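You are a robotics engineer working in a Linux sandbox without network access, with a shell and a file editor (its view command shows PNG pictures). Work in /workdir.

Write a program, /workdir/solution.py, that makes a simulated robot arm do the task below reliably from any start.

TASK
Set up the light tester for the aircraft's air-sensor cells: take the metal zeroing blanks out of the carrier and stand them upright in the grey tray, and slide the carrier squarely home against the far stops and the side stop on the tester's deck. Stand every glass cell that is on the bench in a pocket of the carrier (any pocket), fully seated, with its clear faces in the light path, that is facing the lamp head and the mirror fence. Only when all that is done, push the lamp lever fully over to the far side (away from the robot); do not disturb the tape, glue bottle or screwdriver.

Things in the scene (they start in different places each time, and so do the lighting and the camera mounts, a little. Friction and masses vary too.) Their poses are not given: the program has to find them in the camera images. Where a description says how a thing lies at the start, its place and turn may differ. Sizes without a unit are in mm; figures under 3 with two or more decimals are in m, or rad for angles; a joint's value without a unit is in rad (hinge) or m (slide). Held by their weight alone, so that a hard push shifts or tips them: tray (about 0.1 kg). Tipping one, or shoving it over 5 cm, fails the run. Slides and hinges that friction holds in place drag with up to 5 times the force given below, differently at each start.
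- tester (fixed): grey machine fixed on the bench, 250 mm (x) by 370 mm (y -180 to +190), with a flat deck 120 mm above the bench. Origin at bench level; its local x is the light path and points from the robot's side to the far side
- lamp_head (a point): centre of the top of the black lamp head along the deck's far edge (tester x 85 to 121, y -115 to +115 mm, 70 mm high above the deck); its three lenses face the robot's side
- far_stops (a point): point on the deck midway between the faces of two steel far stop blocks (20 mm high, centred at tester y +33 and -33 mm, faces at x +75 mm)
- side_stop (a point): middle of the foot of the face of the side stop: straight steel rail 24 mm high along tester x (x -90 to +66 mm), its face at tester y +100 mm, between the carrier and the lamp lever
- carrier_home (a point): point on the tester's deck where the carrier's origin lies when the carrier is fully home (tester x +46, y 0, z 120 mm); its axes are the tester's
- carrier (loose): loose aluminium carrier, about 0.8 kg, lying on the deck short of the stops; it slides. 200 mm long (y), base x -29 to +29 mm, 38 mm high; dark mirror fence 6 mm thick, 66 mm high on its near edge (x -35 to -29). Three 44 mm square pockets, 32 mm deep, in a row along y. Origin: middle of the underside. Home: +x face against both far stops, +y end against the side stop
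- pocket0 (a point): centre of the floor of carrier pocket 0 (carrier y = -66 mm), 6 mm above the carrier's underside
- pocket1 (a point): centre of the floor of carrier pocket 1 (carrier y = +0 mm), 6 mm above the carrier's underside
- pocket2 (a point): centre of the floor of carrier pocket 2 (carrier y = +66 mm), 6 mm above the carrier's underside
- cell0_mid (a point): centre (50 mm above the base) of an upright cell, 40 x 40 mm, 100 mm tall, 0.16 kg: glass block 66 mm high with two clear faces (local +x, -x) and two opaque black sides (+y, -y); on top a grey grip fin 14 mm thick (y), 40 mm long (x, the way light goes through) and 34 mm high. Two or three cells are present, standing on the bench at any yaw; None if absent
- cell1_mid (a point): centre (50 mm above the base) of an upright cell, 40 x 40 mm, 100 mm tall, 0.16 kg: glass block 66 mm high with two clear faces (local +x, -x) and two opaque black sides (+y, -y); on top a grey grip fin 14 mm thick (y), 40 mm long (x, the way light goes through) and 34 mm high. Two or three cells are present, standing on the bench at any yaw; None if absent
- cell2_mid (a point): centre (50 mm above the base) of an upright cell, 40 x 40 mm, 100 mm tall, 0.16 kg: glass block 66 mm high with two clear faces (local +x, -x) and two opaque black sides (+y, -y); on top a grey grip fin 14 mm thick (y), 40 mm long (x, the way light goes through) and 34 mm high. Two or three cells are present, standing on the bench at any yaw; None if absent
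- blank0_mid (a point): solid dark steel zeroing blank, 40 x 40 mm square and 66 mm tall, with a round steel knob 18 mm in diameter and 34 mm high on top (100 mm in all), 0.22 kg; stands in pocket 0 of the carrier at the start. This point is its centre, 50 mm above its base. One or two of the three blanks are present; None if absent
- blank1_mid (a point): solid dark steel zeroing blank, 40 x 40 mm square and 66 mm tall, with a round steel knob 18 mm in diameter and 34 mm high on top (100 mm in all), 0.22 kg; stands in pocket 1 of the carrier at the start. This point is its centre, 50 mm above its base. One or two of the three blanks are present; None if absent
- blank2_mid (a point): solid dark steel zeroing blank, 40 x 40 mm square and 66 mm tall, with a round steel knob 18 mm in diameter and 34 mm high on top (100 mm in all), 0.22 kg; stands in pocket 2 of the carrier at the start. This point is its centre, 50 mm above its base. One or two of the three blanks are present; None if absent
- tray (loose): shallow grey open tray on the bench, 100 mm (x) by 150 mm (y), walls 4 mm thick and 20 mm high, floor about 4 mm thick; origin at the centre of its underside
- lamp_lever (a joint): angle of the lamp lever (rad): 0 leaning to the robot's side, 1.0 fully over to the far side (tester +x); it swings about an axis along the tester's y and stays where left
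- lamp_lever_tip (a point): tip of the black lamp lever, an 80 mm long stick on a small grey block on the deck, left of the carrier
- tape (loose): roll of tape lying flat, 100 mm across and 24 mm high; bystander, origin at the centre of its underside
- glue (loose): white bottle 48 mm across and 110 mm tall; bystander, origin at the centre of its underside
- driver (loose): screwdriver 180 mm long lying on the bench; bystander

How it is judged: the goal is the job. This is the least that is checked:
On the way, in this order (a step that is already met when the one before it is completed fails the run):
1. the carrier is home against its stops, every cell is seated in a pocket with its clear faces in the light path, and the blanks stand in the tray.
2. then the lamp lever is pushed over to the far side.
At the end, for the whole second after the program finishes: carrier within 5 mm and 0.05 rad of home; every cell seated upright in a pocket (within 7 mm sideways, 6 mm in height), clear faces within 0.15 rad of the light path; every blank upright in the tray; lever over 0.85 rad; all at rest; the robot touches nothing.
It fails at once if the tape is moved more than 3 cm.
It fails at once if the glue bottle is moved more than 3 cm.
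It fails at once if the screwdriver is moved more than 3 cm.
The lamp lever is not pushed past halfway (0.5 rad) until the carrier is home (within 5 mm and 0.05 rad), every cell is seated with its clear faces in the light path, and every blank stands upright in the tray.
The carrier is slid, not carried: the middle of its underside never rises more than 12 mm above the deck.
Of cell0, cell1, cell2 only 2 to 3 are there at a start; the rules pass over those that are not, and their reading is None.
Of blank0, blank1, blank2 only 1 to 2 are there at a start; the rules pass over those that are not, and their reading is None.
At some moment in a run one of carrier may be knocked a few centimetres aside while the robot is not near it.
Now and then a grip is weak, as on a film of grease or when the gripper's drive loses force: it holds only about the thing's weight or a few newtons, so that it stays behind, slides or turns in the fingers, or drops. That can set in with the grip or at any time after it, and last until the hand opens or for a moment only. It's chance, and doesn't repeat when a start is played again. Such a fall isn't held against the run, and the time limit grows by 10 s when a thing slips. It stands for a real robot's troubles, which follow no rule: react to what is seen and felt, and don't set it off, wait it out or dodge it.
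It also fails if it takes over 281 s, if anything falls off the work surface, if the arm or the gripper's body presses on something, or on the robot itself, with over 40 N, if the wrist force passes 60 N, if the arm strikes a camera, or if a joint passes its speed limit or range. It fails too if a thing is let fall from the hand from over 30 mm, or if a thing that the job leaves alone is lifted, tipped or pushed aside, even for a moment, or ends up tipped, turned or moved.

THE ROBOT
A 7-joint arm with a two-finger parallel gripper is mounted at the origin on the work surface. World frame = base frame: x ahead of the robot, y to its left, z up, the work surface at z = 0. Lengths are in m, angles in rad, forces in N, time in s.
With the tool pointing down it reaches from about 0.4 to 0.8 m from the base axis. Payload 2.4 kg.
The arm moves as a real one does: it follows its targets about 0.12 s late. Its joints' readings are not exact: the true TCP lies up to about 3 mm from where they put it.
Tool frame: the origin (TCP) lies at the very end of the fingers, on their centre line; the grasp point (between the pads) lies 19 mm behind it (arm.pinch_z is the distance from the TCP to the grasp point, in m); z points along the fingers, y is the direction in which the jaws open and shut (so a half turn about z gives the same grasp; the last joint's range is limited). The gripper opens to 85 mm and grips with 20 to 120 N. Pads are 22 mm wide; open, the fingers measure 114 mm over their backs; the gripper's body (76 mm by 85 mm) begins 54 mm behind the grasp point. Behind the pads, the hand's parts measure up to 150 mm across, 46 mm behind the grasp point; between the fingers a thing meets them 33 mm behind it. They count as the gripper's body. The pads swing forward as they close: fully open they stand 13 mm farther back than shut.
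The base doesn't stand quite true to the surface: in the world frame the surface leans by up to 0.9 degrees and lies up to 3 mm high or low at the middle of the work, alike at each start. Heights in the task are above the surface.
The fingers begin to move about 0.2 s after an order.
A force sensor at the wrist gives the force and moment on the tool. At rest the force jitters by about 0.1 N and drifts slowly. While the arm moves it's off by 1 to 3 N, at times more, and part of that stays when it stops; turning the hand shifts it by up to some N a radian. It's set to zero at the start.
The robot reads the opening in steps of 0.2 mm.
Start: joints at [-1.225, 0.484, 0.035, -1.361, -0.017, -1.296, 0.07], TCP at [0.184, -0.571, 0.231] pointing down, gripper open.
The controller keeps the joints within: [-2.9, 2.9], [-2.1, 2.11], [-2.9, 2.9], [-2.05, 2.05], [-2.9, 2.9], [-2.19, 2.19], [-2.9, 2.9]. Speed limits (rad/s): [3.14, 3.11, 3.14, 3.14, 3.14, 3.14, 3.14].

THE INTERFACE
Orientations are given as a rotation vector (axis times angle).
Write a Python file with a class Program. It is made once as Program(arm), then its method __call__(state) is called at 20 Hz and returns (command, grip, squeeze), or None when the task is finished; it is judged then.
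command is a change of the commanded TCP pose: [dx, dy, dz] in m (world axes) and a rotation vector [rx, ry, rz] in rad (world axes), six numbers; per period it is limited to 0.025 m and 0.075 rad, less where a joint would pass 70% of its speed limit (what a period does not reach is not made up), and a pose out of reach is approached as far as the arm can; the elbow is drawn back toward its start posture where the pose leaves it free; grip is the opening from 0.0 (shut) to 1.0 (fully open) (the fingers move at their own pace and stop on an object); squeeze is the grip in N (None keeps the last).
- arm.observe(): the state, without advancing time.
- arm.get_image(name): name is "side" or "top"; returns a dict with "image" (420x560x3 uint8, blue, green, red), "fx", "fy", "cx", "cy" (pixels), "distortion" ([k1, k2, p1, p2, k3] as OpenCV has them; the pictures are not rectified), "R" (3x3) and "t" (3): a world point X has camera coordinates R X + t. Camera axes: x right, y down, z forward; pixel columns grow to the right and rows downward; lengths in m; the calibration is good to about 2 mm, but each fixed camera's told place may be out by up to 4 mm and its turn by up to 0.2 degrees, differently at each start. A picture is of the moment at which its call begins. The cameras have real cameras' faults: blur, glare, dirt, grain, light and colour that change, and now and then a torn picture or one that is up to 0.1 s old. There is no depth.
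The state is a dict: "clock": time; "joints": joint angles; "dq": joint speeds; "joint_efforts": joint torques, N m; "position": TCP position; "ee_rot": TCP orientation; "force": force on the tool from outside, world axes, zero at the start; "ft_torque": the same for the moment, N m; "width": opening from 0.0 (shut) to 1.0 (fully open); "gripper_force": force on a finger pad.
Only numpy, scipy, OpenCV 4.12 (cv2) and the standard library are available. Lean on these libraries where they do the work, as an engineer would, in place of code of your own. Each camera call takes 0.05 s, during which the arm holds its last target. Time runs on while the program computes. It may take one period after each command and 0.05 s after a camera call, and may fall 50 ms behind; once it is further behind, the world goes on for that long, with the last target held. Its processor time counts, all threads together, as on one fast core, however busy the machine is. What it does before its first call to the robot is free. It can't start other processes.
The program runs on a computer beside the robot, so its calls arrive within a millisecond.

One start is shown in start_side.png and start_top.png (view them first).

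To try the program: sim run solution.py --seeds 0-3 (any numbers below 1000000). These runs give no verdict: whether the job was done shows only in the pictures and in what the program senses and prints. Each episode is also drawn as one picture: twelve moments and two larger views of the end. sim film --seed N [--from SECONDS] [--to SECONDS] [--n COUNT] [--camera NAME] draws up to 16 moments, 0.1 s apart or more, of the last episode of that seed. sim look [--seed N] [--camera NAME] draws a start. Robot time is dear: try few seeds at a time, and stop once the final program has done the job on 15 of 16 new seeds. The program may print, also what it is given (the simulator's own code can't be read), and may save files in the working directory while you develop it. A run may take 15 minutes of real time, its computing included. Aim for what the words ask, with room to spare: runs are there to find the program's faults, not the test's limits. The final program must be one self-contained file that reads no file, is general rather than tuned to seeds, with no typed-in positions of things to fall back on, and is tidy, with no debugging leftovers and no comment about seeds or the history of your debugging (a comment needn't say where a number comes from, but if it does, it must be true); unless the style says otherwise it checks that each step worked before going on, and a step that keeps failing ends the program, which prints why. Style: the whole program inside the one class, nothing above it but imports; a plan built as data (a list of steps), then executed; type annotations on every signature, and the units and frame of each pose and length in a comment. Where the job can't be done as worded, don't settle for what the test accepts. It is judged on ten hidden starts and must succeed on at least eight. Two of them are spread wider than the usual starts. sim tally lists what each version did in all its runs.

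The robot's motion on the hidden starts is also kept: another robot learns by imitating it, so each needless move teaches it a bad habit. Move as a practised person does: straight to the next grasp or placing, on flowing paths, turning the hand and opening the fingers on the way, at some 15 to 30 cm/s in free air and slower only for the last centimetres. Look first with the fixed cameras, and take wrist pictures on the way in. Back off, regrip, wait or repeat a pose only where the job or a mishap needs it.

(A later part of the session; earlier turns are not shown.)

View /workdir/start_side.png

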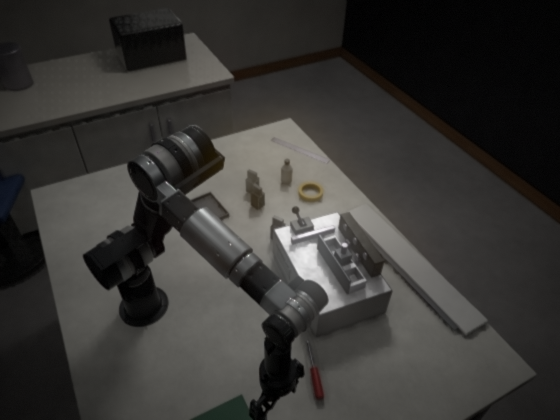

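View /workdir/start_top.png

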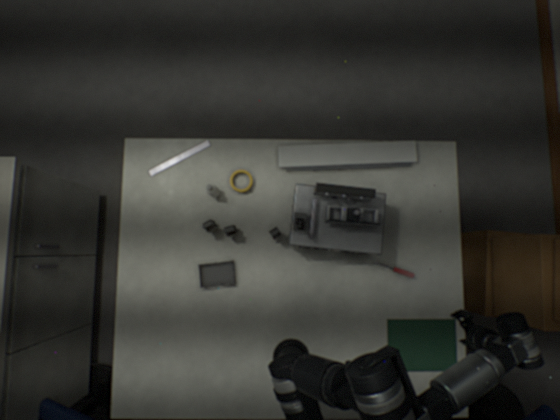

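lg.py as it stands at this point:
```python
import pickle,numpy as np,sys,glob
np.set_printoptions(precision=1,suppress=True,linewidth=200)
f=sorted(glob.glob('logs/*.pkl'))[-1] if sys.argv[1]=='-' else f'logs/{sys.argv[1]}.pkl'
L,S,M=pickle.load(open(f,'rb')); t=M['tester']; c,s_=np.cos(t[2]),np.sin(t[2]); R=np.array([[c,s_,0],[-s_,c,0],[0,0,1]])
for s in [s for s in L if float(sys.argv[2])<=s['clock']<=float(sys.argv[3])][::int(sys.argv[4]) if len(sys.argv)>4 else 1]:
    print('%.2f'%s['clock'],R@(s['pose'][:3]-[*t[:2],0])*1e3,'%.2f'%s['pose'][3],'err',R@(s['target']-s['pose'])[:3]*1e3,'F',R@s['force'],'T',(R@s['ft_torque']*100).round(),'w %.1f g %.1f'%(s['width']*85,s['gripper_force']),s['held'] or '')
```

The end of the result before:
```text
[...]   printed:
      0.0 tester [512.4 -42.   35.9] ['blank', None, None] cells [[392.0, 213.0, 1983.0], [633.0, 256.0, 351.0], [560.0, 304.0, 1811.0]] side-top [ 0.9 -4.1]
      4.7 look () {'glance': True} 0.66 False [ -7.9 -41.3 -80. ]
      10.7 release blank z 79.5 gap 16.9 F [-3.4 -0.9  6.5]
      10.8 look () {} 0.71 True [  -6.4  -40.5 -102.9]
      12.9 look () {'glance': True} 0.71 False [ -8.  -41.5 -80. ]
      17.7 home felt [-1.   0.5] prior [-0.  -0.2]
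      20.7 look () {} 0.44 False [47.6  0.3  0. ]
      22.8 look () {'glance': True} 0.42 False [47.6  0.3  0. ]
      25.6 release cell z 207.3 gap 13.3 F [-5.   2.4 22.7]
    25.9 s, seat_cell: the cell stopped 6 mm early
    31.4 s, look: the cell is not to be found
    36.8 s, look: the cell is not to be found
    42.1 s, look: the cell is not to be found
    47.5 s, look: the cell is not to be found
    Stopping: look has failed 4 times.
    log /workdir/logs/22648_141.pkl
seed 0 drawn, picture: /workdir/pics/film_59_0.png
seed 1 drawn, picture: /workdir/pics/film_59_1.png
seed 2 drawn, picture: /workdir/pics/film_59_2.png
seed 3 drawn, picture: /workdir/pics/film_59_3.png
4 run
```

```bash
cd /workdir; python3 lg.py 22648_141 20.4 25.9 1 | awk 'NR<26 || NR%4==0 || NR>70'; echo; python3 lg.py 22648_162 21.6 28.7 1 | awk 'NR<26 || NR%4==0 || NR>80'
```

```text
20.43 [-112.2  261.1  118. ] -1.15 err [ -0.3  -1.4 -27. ] F [-0.1 -0.3 -1.1] T [ 0.  2. -0.] w 38.0 g 0.0 
20.48 [-112.5  261.   108.8] -1.16 err [  0.   -1.4 -23.8] F [-0.3 -0.1 -0.3] T [0. 2. 0.] w 38.0 g 0.0 
20.53 [-112.5  261.1  101.3] -1.16 err [ -0.   -1.4 -21.8] F [ 0.1 -0.3 -0.1] T [-1.  1. -0.] w 38.0 g 0.0 
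20.58 [-112.2  261.2   94.9] -1.16 err [ -0.3  -1.6 -18.7] F [ 0.   0.2 -0.2] T [-0.  0. -0.] w 38.0 g 0.0 
20.63 [-112.   261.3   89. ] -1.16 err [ -0.5  -1.7 -14. ] F [ 0.1  0.2 -0.7] T [ 1.  0. -0.] w 38.0 g 0.0 
20.68 [-112.   261.2   83.8] -1.16 err [-0.5 -1.6 -8.8] F [-0.5 -0.3 -0.6] T [ 1.  0. -0.] w 38.0 g 0.0 
20.73 [-112.3  260.8   79.7] -1.16 err [-0.2 -1.1 -4.7] F [-0.8 -0.1 -0.8] T [ 0.  1. -1.] w 38.0 g 0.0 
20.88 [-112.3  260.1   76. ] -1.16 err [-0.2 -0.4 -1. ] F [-0.   0.2 -0.2] T [-0.  0. -0.] w 38.0 g 0.0 
20.93 [-112.1  260.2   76. ] -1.16 err [-0.4 -0.5 -1. ] F [ 0.1  0.  -0.2] T [1. 1. 0.] w 32.0 g 0.0 
20.98 [-112.1  260.2   76. ] -1.16 err [-0.4 -0.5 -1. ] F [-0.   0.1 -0.3] T [ 0.  1. -0.] w 24.7 g 0.0 
21.03 [-112.2  260.1   76. ] -1.16 err [-0.3 -0.5 -1. ] F [-2.7 -1.   1.2] T [-11.  29.   1.] w 17.3 g 0.3 
21.08 [-112.2  260.1   75.8] -1.16 err [-0.3 -0.4 -0.8] F [ 1.1  0.5 -2.4] T [  8. -21.  -0.] w 13.5 g 24.9 
21.13 [-112.2  260.    75.8] -1.16 err [-0.3 -0.4  0.3] F [-0.9  0.8  7. ] T [14. 12. -0.] w 13.5 g 26.1 cell
21.18 [-112.2  260.    75.8] -1.16 err [-0.3 -0.4  3.7] F [0.3 1.2 5.3] T [ 23. -14.  -1.] w 13.5 g 25.9 cell
21.23 [-112.3  260.    75.8] -1.16 err [-0.2 -0.3  9.2] F [0.6 0.8 3. ] T [ 17. -17.  -0.] w 13.5 g 25.6 cell
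21.28 [-113.   259.5   76. ] -1.16 err [ 0.5  0.2 16.7] F [ 0.   0.4 -2.5] T [ 1. -2. -0.] w 13.5 g 24.9 cell
21.33 [-114.5  258.6   77.8] -1.16 err [ 2.   1.  24.9] F [-0.5  0.1 -3.6] T [-2.  3. -0.] w 13.5 g 24.9 cell
21.38 [-115.   258.3   82.2] -1.16 err [ 2.5  1.3 32.6] F [-0.7 -0.1 -3.2] T [-2.  3.  0.] w 13.5 g 24.9 cell
21.43 [-114.9  258.6   89.4] -1.16 err [ 2.4  1.1 39.3] F [-0.4  0.8 -2.9] T [ 0. -0. -0.] w 13.5 g 24.9 cell
21.48 [-114.7  259.    98.7] -1.16 err [ 2.2  0.7 43.8] F [ 0.7  1.  -2.7] T [ 2.  1. -0.] w 13.5 g 24.9 cell
21.53 [-114.5  259.1  110.2] -1.16 err [ 2.   0.6 46.3] F [-0.9  0.3 -2.7] T [0. 0. 0.] w 13.5 g 24.9 cell
21.58 [-114.3  259.3  123.1] -1.16 err [ 1.8  0.3 47.2] F [-0.5  0.3 -1.5] T [ 0.  0. -0.] w 13.5 g 24.9 cell
21.63 [-113.9  259.5  136.9] -1.16 err [ 1.5 -0.1 47.4] F [-0.2  0.  -1.7] T [0. 0. 0.] w 13.5 g 24.9 cell
21.68 [-113.6  259.7  150.9] -1.16 err [ 1.5 -0.7 47.2] F [-0.1  0.1 -1. ] T [ 0. -0. -0.] w 13.5 g 24.9 cell
21.73 [-113.4  259.8  164.9] -1.16 err [ 1.6 -1.4 47. ] F [ 0.1  0.4 -1. ] T [ 1.  0. -0.] w 13.5 g 24.9 cell
21.88 [-112.9  259.   206.7] -1.15 err [ 2.4 -3.4 46.8] F [ 0.2  0.4 -2. ] T [ 0.  1. -0.] w 13.5 g 24.9 cell
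22.08 [-111.4  255.9  261.9] -1.14 err [ 3.7 -6.1 44.4] F [ 0.3  0.2 -2.2] T [1. 1. 0.] w 13.5 g 24.9 cell
22.28 [-107.1  248.8  311.2] -1.11 err [  8.8 -18.6  21.1] F [-0.9  1.  -0.5] T [5. 3. 1.] w 13.5 g 24.9 cell
22.48 [-95.9 225.9 333. ] -1.02 err [ 16.1 -33.8   2. ] F [-1.5  0.9  0.2] T [ 6.  5. -1.] w 13.5 g 24.9 cell
22.68 [-77.4 186.6 335.4] -0.88 err [ 17.2 -34.8  -0.4] F [-0.4 -0.5 -0.8] T [-0.  1. -1.] w 13.5 g 24.9 cell
22.98 [-51.9 133.5 335.1] -0.70 err [ 11.3 -22.2  -0.1] F [-0.3 -0.1 -1.8] T [-4. -1. -1.] w 13.5 g 24.9 cell
23.18 [-38.1 106.2 335.6] -0.58 err [ 17.1 -35.3  -0.6] F [-0.7  0.6 -0.7] T [ 3.  2. -0.] w 13.5 g 24.9 cell
23.38 [-18.5  65.  335.4] -0.44 err [ 17.  -34.5  -0.4] F [-0.5  0.5 -1.6] T [ 2.  2. -0.] w 13.5 g 24.9 cell
23.58 [  0.9  23.7 335.5] -0.29 err [ 17.2 -33.7  -0.5] F [-1.4  0.3 -2.6] T [1. 2. 0.] w 13.5 g 24.9 cell
23.78 [ 20.6 -16.5 335.5] -0.14 err [ 15.8 -31.2  -0.8] F [-1.5  0.6 -1.9] T [0. 3. 0.] w 13.5 g 24.9 cell
23.98 [ 37.6 -50.6 333. ] -0.02 err [  6.9 -13.7 -15.6] F [-1.3 -0.6 -1.4] T [-5. -2. -0.] w 13.5 g 24.9 cell
24.13 [ 44.1 -63.  320. ] 0.02 err [  0.9  -2.5 -35.7] F [-1.6 -0.1 -0.3] T [-5. -1. -0.] w 13.5 g 24.9 cell
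24.18 [ 45.3 -64.7 311.8] 0.03 err [ -0.2  -0.8 -37.8] F [-1.2  0.1 -0.9] T [-4.  0. -0.] w 13.5 g 24.9 cell
24.23 [ 45.5 -65.4 301.5] 0.03 err [ -0.5  -0.1 -35.5] F [-1.4  0.2 -0.8] T [-2.  1. -0.] w 13.5 g 24.9 cell
24.28 [ 45.1 -65.6 290.2] 0.03 err [ -0.1   0.1 -30.4] F [-1.3  0.5 -2. ] T [-0.  2. -0.] w 13.5 g 24.9 cell
24.33 [ 44.5 -65.6 279.5] 0.03 err [  0.5   0.1 -25.7] F [-1.5  0.7 -3.2] T [-0.  4.  0.] w 13.5 g 24.9 cell
24.38 [ 44.1 -65.5 270.6] 0.03 err [  0.9   0.  -22.7] F [-1.9  0.6 -2.3] T [ 0.  4. -0.] w 13.5 g 24.9 cell
24.43 [ 44.1 -65.4 263.3] 0.04 err [  0.9  -0.1 -20.8] F [-2.4 -0.3 -1.8] T [ 0.  4. -0.] w 13.5 g 24.9 cell
24.48 [ 44.4 -65.4 257. ] 0.04 err [  0.7  -0.1 -17.9] F [-2.2  0.2 -1.6] T [ 1.  4. -1.] w 13.5 g 24.9 cell
24.53 [ 44.7 -65.4 251.2] 0.04 err [  0.3  -0.1 -13.2] F [-1.8  0.2 -1.7] T [ 1.  2. -0.] w 13.5 g 24.9 cell
24.58 [ 44.7 -65.2 245.9] 0.04 err [ 0.3 -0.3 -8.4] F [-1.6  0.2 -1.8] T [ 0.  2. -0.] w 13.5 g 24.9 cell
24.63 [ 44.6 -65.1 241.9] 0.04 err [ 0.5 -0.4 -5. ] F [-1.5 -1.9 -2.1] T [-12.   2.   0.] w 13.5 g 24.8 cell
24.68 [ 44.5 -64.9 239.4] 0.04 err [ 0.5 -0.6 -3.6] F [-1.6 -0.3 -2. ] T [-1.  5. -0.] w 13.5 g 24.7 cell
24.73 [ 44.8 -64.8 238.3] 0.04 err [ 0.2 -0.7 -3.4] F [-1.8  0.  -1.6] T [ 0.  4. -0.] w 13.7 g 14.9 cell
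24.78 [ 45.2 -64.9 237.7] 0.04 err [-0.1 -0.5 -3.8] F [-1.8  0.2 -1.1] T [ 1.  3. -1.] w 13.7 g 12.4 cell
24.83 [ 45.3 -65.2 236.9] 0.04 err [-0.3 -0.3 -4. ] F [-1.7  0.2 -1.7] T [ 0.  2. -0.] w 13.3 g 25.4 cell
24.88 [ 45.3 -65.3 236. ] 0.04 err [-0.3 -0.2 -4.1] F [-1.8  0.2 -1.5] T [0. 3. 0.] w 13.3 g 25.4 cell
24.93 [ 45.2 -65.4 234.9] 0.04 err [-0.2 -0.1 -3.9] F [-1.6  0.2 -1.6] T [ 0.  4. -0.] w 13.3 g 25.4 cell
24.98 [ 45.1 -65.5 233.8] 0.04 err [-0.1 -0.  -3.8] F [-1.8  0.7 -1.9] T [1. 4. 0.] w 13.3 g 25.4 cell
25.03 [ 45.1 -65.5 232.7] 0.04 err [-0.   0.  -3.6] F [-1.5  0.5 -1.6] T [1. 3. 0.] w 13.3 g 25.4 cell
25.08 [ 45.  -65.5 231.6] 0.04 err [-0.   0.  -4.5] F [-1.7  0.5 -1.8] T [ 1.  3. -0.] w 13.3 g 25.4 cell
25.13 [ 45.  -65.5 230.5] 0.04 err [ 0.   0.  -6.4] F [-1.7  0.5 -1.7] T [1. 4. 0.] w 13.3 g 25.4 cell
25.18 [ 45.1 -65.6 229.3] 0.04 err [-0.1  0.1 -8.1] F [-1.3  0.3 -1.2] T [ 1.  4. -0.] w 13.3 g 25.4 cell
25.23 [ 45.2 -65.6 227.5] 0.04 err [-0.2  0.1 -9.3] F [-1.5  0.5 -1.6] T [ 1.  2. -0.] w 13.3 g 25.4 cell
25.28 [ 45.2 -65.6 225. ] 0.04 err [-0.2  0.1 -9.8] F [-1.2  0.4 -1.5] T [ 1.  2. -0.] w 13.3 g 25.4 cell
25.33 [ 45.1 -65.6 222.1] 0.04 err [-0.1  0.1 -9.8] F [-1.6  0.  -1.2] T [-0.  3. -0.] w 13.3 g 25.4 cell
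25.38 [ 44.9 -65.5 219. ] 0.04 err [ 0.1  0.  -9.6] F [-1.3  0.2 -1.6] T [1. 3. 0.] w 13.3 g 25.4 cell
25.43 [ 44.9 -65.5 216. ] 0.04 err [ 0.2  0.  -9.2] F [-1.8  0.4 -1.4] T [ 0.  3. -0.] w 13.3 g 25.4 cell
25.48 [ 44.9 -65.5 213. ] 0.04 err [ 0.2  0.  -7.2] F [-1.6 -0.2 -1.5] T [ 0.  2. -1.] w 13.3 g 25.4 cell
25.53 [ 44.8 -65.5 210.1] 0.04 err [ 0.2  0.  -4.9] F [-1.5  0.1 -2. ] T [ 0.  2. -0.] w 13.3 g 25.4 cell
25.58 [ 44.7 -65.5 207.7] 0.04 err [ 0.3 -0.  -3.1] F [-1.9  0.4 -2. ] T [ 1.  3. -0.] w 13.3 g 25.4 cell
25.63 [ 45.2 -65.6 207.3] 0.04 err [0. 0. 0.] F [-4.9  2.6 22.7] T [59. 82. -1.] w 13.3 g 28.8 
25.68 [ 45.2 -65.6 207.3] 0.04 err [-0. -0.  0.] F [-5.9  2.8 21.9] T [ 63. 102.  -1.] w 13.3 g 28.6 
25.73 [ 45.3 -65.7 207.3] 0.04 err [-0.1  0.  -0. ] F [-4.5  1.8 14.3] T [41. 78. -0.] w 13.3 g 27.6 
25.78 [ 45.3 -65.7 207.3] 0.04 err [-0.2  0.1 -0.1] F [-3.9  1.5 10.6] T [33. 68. -0.] w 13.3 g 27.1 
25.83 [ 45.4 -65.8 207.3] 0.04 err [-0.2  0.1 -0. ] F [-4.   1.5 10.8] T [34. 70. -0.] w 13.3 g 27.2 
25.88 [ 45.4 -65.7 207.1] 0.04 err [-0.2  0.1  0.2] F [-1.8  0.1  0.2] T [-0.  4. -0.] w 19.3 g 0.0 

21.63 [-127.4  572.5  106.6] 1.59 err [ -0.6  -1.2 -21.8] F [-3.9  1.8 -0.1] T [-0. -3.  2.] w 52.0 g 0.0 
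21.68 [-127.2  571.3   99.3] 1.59 err [ -0.8   0.  -19.9] F [-4.   1.2  0.5] T [-2. -2.  3.] w 52.0 g 0.0 
21.73 [-127.   570.5   92.6] 1.59 err [ -1.    0.8 -16.5] F [-3.3  1.1  0.6] T [-3. -3.  3.] w 52.0 g 0.0 
21.78 [-127.1  570.4   86.6] 1.59 err [ -0.9   0.9 -11.6] F [-3.1  1.  -0.4] T [-2. -2.  2.] w 52.0 g 0.0 
21.83 [-127.3  570.4   81.4] 1.59 err [-0.6  0.9 -6.4] F [-2.6  0.8 -0.6] T [-1. -2.  2.] w 52.0 g 0.0 
21.88 [-127.7  570.3   77.6] 1.59 err [-0.3  1.  -2.6] F [-2.8  0.7 -0.1] T [-2. -1.  3.] w 52.0 g 0.0 
22.03 [-128.   570.5   74.8] 1.59 err [0.  0.7 0.2] F [-2.9  1.3  0.3] T [-1. -3.  2.] w 52.0 g 0.0 
22.08 [-128.3  570.7   74.7] 1.59 err [0.3 0.6 0.3] F [-2.9  1.3  0. ] T [-1. -3.  2.] w 46.2 g 0.0 
22.13 [-128.6  570.8   74.6] 1.59 err [0.7 0.5 0.4] F [-3.2  1.3  0. ] T [-1. -1.  3.] w 38.8 g 0.0 
22.18 [-128.6  570.8   74.8] 1.59 err [0.7 0.5 0.2] F [-3.2  1.5  0.1] T [-2. -2.  3.] w 31.5 g 0.0 
22.23 [-128.4  570.8   75.1] 1.59 err [ 0.4  0.5 -0.1] F [-3.1  1.3  0.1] T [-1. -1.  2.] w 23.9 g 0.0 
22.28 [-128.1  570.9   75.4] 1.59 err [ 0.1  0.4 -0.4] F [-3.1  1.4  0.3] T [-1. -1.  3.] w 16.3 g 0.1 
22.33 [-128.   571.    75.4] 1.59 err [ 0.1  0.3 -0.4] F [-3.1  0.8  0.7] T [-8. -4.  2.] w 13.3 g 27.7 
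22.38 [-128.   571.    75.3] 1.59 err [0.  0.2 0.8] F [-3.1  1.1  1.3] T [-8.  5.  3.] w 13.3 g 27.7 cell
22.43 [-128.   571.1   75.4] 1.59 err [-0.   0.2  4.1] F [-3.4  0.8  1.1] T [-11.   5.   3.] w 13.3 g 27.7 cell
22.48 [-128.   571.1   75.4] 1.59 err [0.  0.1 9.6] F [-3.1  1.3 -1.9] T [-3. -1.  2.] w 13.3 g 27.4 cell
22.53 [-128.2  571.3   75.9] 1.59 err [ 0.2  0.  16.9] F [-2.8  1.5 -2.1] T [ 0. -3.  2.] w 13.3 g 27.4 cell
22.58 [-128.7  570.8   77.6] 1.59 err [ 0.8  0.5 25.2] F [-2.8  0.9 -2.8] T [-2. -2.  3.] w 13.3 g 27.4 cell
22.63 [-129.1  570.5   81.9] 1.59 err [ 1.1  0.8 33.3] F [-3.1  1.2 -2.5] T [-3. -1.  3.] w 13.3 g 27.4 cell
22.68 [-129.1  570.4   89. ] 1.59 err [ 1.1  0.9 40. ] F [-3.1  1.6 -2.8] T [-2. -1.  3.] w 13.3 g 27.4 cell
22.73 [-128.9  570.5   98.8] 1.59 err [ 0.9  0.7 44.1] F [-3.3  1.3 -2.5] T [-1. -3.  3.] w 13.3 g 27.4 cell
22.78 [-128.6  570.8  110.6] 1.59 err [ 0.6  0.5 46.3] F [-4.1  1.2 -1.5] T [-2. -2.  2.] w 13.3 g 27.4 cell
22.83 [-128.3  571.   123.9] 1.59 err [ 0.6 -0.2 46.6] F [-4.   1.3 -2.4] T [-1. -2.  3.] w 13.3 g 27.4 cell
22.88 [-128.1  571.2  137.9] 1.59 err [ 0.9 -2.4 44.2] F [-3.8  1.2 -1.5] T [-1. -2.  2.] w 13.3 g 27.4 cell
22.93 [-127.8  571.4  152. ] 1.59 err [ 1.8 -5.9 40.1] F [-3.3  1.  -1.8] T [-0. -1.  2.] w 13.3 g 27.4 cell
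23.08 [-126.5  567.9  188.6] 1.57 err [  6.7 -21.   25.2] F [-3.5  2.4 -1.5] T [5. 0. 3.] w 13.3 g 27.4 cell
23.28 [-117.7  541.9  217.2] 1.48 err [ 11.5 -35.5  13.5] F [-3.8  2.4 -1. ] T [ 3. -1.  3.] w 13.3 g 27.4 cell
23.48 [-103.2  498.5  233.7] 1.34 err [ 10.8 -33.1  13.2] F [-2.7  2.3 -1.7] T [-4. -2.  2.] w 13.3 g 27.4 cell
23.68 [-89.4 457.5 250. ] 1.20 err [ 10.9 -33.1  13.2] F [-2.2  2.2 -1.2] T [-2. -2.  2.] w 13.3 g 27.4 cell
23.88 [-76.7 416.1 265.3] 1.05 err [ 11.9 -32.8  14.2] F [-2.6  2.3 -2. ] T [-3. -0.  2.] w 13.3 g 27.4 cell
24.08 [-62.4 375.6 282.1] 0.91 err [ 11.4 -33.3  13.6] F [-2.2  2.  -1.9] T [-3. -1.  1.] w 13.3 g 27.4 cell
24.28 [-48.4 334.7 298.6] 0.77 err [ 11.3 -33.4  13.4] F [-2.2  1.8 -1.6] T [-3. -1.  1.] w 13.3 g 27.4 cell
24.48 [-34.7 293.7 315.3] 0.63 err [ 11.3 -33.6  12.2] F [-1.6  2.3 -0.4] T [-2. -1. -1.] w 13.7 g 14.3 cell
24.68 [-20.7 252.4 331. ] 0.49 err [ 11.6 -34.7   3.8] F [-1.4  2.1 -2. ] T [-2.  0. -0.] w 13.3 g 24.1 cell
24.88 [ -6.5 209.9 336.6] 0.34 err [ 11.8 -35.1  -1.6] F [-1.4  3.  -1.5] T [-2.  0. -0.] w 13.3 g 24.1 cell
25.18 [  9.4 160.9 335.8] 0.17 err [ 10.3 -29.   -0.8] F [-1.1  3.8 -2.1] T [ 9.  6. -0.] w 13.3 g 24.1 cell
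25.38 [ 22.2 125.8 336. ] 0.05 err [ 11.8 -36.2  -1. ] F [-1.3  1.5 -1.9] T [-2. -0. -2.] w 13.3 g 24.1 cell
25.58 [ 36.   84.5 335. ] -0.09 err [  6.1 -18.9 -10.5] F [-0.2  1.3 -0.7] T [-7. -2. -1.] w 13.3 g 24.1 cell
25.78 [ 43.2  63.  320.1] -0.16 err [  0.2  -1.2 -35.5] F [ 0.   1.2 -0.3] T [-8. -2. -1.] w 13.3 g 24.1 cell
25.83 [ 43.8  61.7 311.6] -0.17 err [ -0.5   0.1 -37.4] F [-0.4  1.3 -0.4] T [-5. -1. -1.] w 13.3 g 24.1 cell
25.88 [ 44.   61.3 301.1] -0.17 err [ -0.6   0.5 -35. ] F [ 0.4  1.5 -1.3] T [-4. -2. -1.] w 13.3 g 24.1 cell
25.93 [ 43.6  61.3 289.8] -0.17 err [ -0.3   0.4 -29.9] F [-0.4  1.5 -2.1] T [-2. -0. -1.] w 13.3 g 24.1 cell
25.98 [ 43.1  61.5 279.1] -0.17 err [  0.3   0.3 -25.2] F [-0.3  1.2 -2.5] T [-3.  1. -1.] w 13.3 g 24.1 cell
26.03 [ 42.7  62.  270. ] -0.17 err [  0.7  -0.2 -22. ] F [-0.8  1.8 -2. ] T [-2.  2. -0.] w 13.3 g 24.1 cell
26.08 [ 42.6  62.5 262.6] -0.17 err [  0.7  -0.7 -20.1] F [-0.7  1.6 -1.4] T [ 0.  1. -1.] w 13.3 g 24.1 cell
26.13 [ 42.9  62.6 256.3] -0.17 err [  0.5  -0.8 -17.1] F [-0.8  2.  -1.8] T [-1.  1. -1.] w 13.3 g 24.1 cell
26.18 [ 43.1  62.5 250.5] -0.17 err [  0.2  -0.7 -12.5] F [-0.6  1.4 -2. ] T [-2. -1. -1.] w 13.3 g 24.1 cell
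26.23 [ 43.1  62.4 245.3] -0.17 err [ 0.2 -0.6 -7.8] F [-0.7  1.5 -2.2] T [-2.  0. -0.] w 13.3 g 24.1 cell
26.28 [ 42.9  62.3 241.4] -0.17 err [ 0.4 -0.5 -4.5] F [-0.9  1.6 -2.7] T [-2.  1. -1.] w 13.3 g 24.1 cell
26.33 [ 42.8  62.2 239.1] -0.17 err [ 0.5 -0.4 -3.2] F [-0.7  1.9 -2. ] T [-1.  2. -1.] w 13.3 g 24.1 cell
26.38 [ 43.1  62.1 238. ] -0.17 err [ 0.3 -0.3 -3.1] F [-0.6  1.6 -1.7] T [-2.  1. -1.] w 13.3 g 24.1 cell
26.43 [ 43.4  62.  237.1] -0.17 err [-0.1 -0.2 -3.2] F [-0.3  1.7 -1.3] T [-2. -0. -1.] w 13.3 g 24.1 cell
26.48 [ 43.5  61.8 236.4] -0.17 err [ 0.   0.  -0.7] F [-2.5  2.4  8.8] T [21. 33.  1.] w 13.3 g 25.5 cell
26.53 [ 43.6  61.7 236.3] -0.17 err [-0.1  0.1 -0.6] F [-3.5  2.8 11.2] T [33. 53.  2.] w 13.3 g 25.8 cell
26.58 [ 43.8  61.7 236.4] -0.17 err [-0.3  0.2 -0.7] F [-2.4  2.1  8.2] T [20. 29. -0.] w 13.3 g 25.5 cell
26.63 [ 44.   61.7 236.6] -0.17 err [-0.4  0.2 -0.9] F [-1.9  1.8  5.6] T [ 8. 25.  0.] w 13.3 g 25.1 cell
26.68 [ 44.   61.6 236.6] -0.17 err [-0.5  0.2 -0.9] F [-2.4  1.9  6.3] T [12. 33.  0.] w 13.3 g 25.1 cell
26.73 [ 44.   61.7 236.6] -0.17 err [-0.5  0.2  2.1] F [-2.4  1.9  6.2] T [12. 33. -0.] w 13.3 g 25.1 cell
26.78 [ 44.   61.6 236.6] -0.17 err [-0.5  0.2  2.1] F [-2.3  1.8  5.4] T [11. 30.  0.] w 13.3 g 25.1 cell
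26.83 [ 44.2  61.7 236.7] -0.17 err [-0.7  0.2  2. ] F [-0.5  1.4 -1.3] T [-1.  1. -1.] w 13.3 g 24.1 cell
26.88 [ 44.1  61.8 237. ] -0.17 err [-0.5  0.1  1.7] F [-0.5  1.3 -1.6] T [-1.  1. -1.] w 13.3 g 24.1 cell
26.93 [ 43.8  61.8 237.3] -0.17 err [-0.3  0.   1.4] F [-0.8  1.5 -1.6] T [-1.  2. -1.] w 13.3 g 24.1 cell
26.98 [ 43.8  61.8 237.7] -0.17 err [-0.3  0.   1. ] F [-0.8  1.6 -1.7] T [-1.  2. -1.] w 13.3 g 24.1 cell
27.03 [ 43.9  61.8 238.1] -0.17 err [-0.4  0.   0.6] F [-0.6  1.6 -1.5] T [-1.  0. -1.] w 13.3 g 24.1 cell
27.08 [ 43.9  61.8 238.4] -0.17 err [-1.1  0.1  0.3] F [-0.5  1.7 -1.6] T [-1.  1. -2.] w 13.3 g 24.1 cell
27.13 [ 43.8  61.7 238.5] -0.17 err [-2.4  0.1  0.2] F [-0.4  1.5 -1.6] T [-1.  0. -1.] w 13.3 g 24.1 cell
27.18 [ 43.5  61.8 238.5] -0.17 err [-3.4  0.   0.2] F [-0.2  1.6 -1.6] T [-2. -2. -2.] w 13.3 g 24.1 cell
27.23 [ 42.5  61.8 238.5] -0.17 err [-3.2 -0.   0.3] F [ 0.   1.4 -1.9] T [-2. -2. -1.] w 13.3 g 24.1 cell
27.28 [ 41.2  61.8 238.4] -0.17 err [-1.9 -0.   0.3] F [-0.4  1.8 -1.9] T [-1.  1. -2.] w 13.3 g 24.1 cell
27.33 [ 40.   61.7 238.5] -0.17 err [-0.7  0.  -0.2] F [-0.8  1.6 -1.6] T [-1.  2. -1.] w 13.3 g 24.1 cell
27.38 [ 39.2  61.7 238.7] -0.17 err [ 0.1  0.1 -1. ] F [-1.   1.8 -1.7] T [-1.  3. -1.] w 13.3 g 24.1 cell
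27.43 [ 39.   61.7 238.8] -0.17 err [ 0.3  0.1 -2.1] F [-0.8  1.5 -1.3] T [-2.  3. -1.] w 13.3 g 24.1 cell
27.48 [ 39.1  61.7 238.7] -0.17 err [ 0.2  0.1 -3. ] F [-0.4  1.5 -1.4] T [-1.  1. -1.] w 13.3 g 24.1 cell
27.53 [ 39.3  61.7 238.1] -0.17 err [ 0.1  0.  -3.4] F [-0.4  1.5 -1.4] T [-2.  0. -1.] w 13.3 g 24.1 cell
27.58 [ 39.3  61.8 237.3] -0.17 err [ 0.   0.  -3.5] F [-0.4  1.5 -1.6] T [-1.  0. -1.] w 13.3 g 24.1 cell
27.63 [ 39.3  61.8 236.4] -0.17 err [ 0.1  0.  -3.6] F [-0.5  1.5 -1.7] T [-2.  1. -1.] w 13.3 g 24.1 cell
27.68 [ 39.2  61.8 235.4] -0.17 err [ 0.1  0.  -3.6] F [-0.3  1.8 -1.5] T [-2.  2. -1.] w 13.3 g 24.1 cell
27.73 [ 39.2  61.7 234.5] -0.17 err [ 0.1  0.  -3.7] F [-0.5  2.1 -1.4] T [-2.  1. -1.] w 13.3 g 24.1 cell
27.78 [ 39.3  61.7 233.6] -0.17 err [ 0.1  0.  -3.8] F [-0.3  1.6 -1.3] T [-2.  1. -1.] w 13.3 g 24.1 cell
27.83 [ 39.3  61.7 232.8] -0.17 err [ 0.1  0.1 -4. ] F [-0.7  1.5 -1.4] T [-1.  1. -1.] w 13.3 g 24.1 cell
27.88 [ 39.3  61.7 231.9] -0.17 err [ 0.1  0.1 -5.3] F [-0.6  1.5 -1.3] T [-2.  1. -1.] w 13.3 g 24.1 cell
27.93 [ 39.3  61.7 231. ] -0.17 err [ 0.   0.1 -7.3] F [-0.7  1.7 -1.4] T [-1.  1. -1.] w 13.3 g 24.1 cell
27.98 [ 39.4  61.7 229.8] -0.17 err [-0.1  0.1 -9. ] F [-0.3  1.8 -1.1] T [-2.  1. -1.] w 13.3 g 24.1 cell
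28.03 [ 39.6  61.7 227.8] -0.17 err [-0.2  0.1 -9.9] F [-0.1  1.6 -1.2] T [-2.  1. -1.] w 13.3 g 24.1 cell
28.08 [ 39.5  61.7 225.1] -0.17 err [ -0.2   0.1 -10.2] F [-0.5  1.7 -1.1] T [-2.  1. -1.] w 13.3 g 24.1 cell
28.13 [ 39.4  61.7 222. ] -0.17 err [ -0.    0.1 -10. ] F [-0.4  1.3 -1.4] T [-2.  2. -0.] w 13.3 g 24.1 cell
28.18 [ 39.2  61.7 218.9] -0.17 err [ 0.1  0.1 -9.8] F [-0.7  1.5 -1.4] T [-2.  1. -1.] w 13.3 g 24.1 cell
28.23 [ 39.2  61.7 215.7] -0.17 err [ 0.2  0.  -9.1] F [-0.1  1.6 -1.3] T [-2.  1. -1.] w 13.3 g 24.1 cell
28.28 [ 39.2  61.7 212.7] -0.17 err [ 0.2  0.  -7. ] F [-0.4  1.4 -1.4] T [-1.  1. -1.] w 13.3 g 24.1 cell
28.33 [ 39.1  61.7 209.9] -0.17 err [ 0.2  0.  -4.7] F [-0.4  1.4 -1.5] T [-2.  0. -1.] w 13.3 g 24.1 cell
28.38 [ 39.1  61.7 207.5] -0.17 err [ 0.3  0.  -3. ] F [-0.   1.8 -1.4] T [-2. -8. -0.] w 13.3 g 24.1 cell
28.43 [ 39.1  61.8 206. ] -0.17 err [ 0.3  0.  -2.1] F [ 0.   1.7 -1.7] T [-1. -8. -1.] w 13.3 g 24.1 cell
28.48 [ 39.1  61.8 205.2] -0.17 err [ 0.2  0.  -1.8] F [-0.2  2.  -1.5] T [-1. -1. -0.] w 13.3 g 24.1 cell
28.53 [ 39.2  61.7 204.7] -0.17 err [0. 0. 0.] F [-1.8  1.9  3.8] T [ 4. 24. -0.] w 13.3 g 24.9 
28.58 [ 39.2  61.6 204.7] -0.17 err [-0.1  0.1  0. ] F [-2.5  2.5  8. ] T [25. 38.  1.] w 13.3 g 25.3 
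28.63 [ 39.3  61.6 204.7] -0.17 err [-0.2  0.1  0. ] F [-2.2  2.5  7.7] T [23. 35.  1.] w 13.3 g 25.3 
28.68 [ 39.4  61.6 204.7] -0.17 err [-0.3  0.1  0. ] F [-1.6  2.   5.1] T [12. 26.  1.] w 13.3 g 25.0
```

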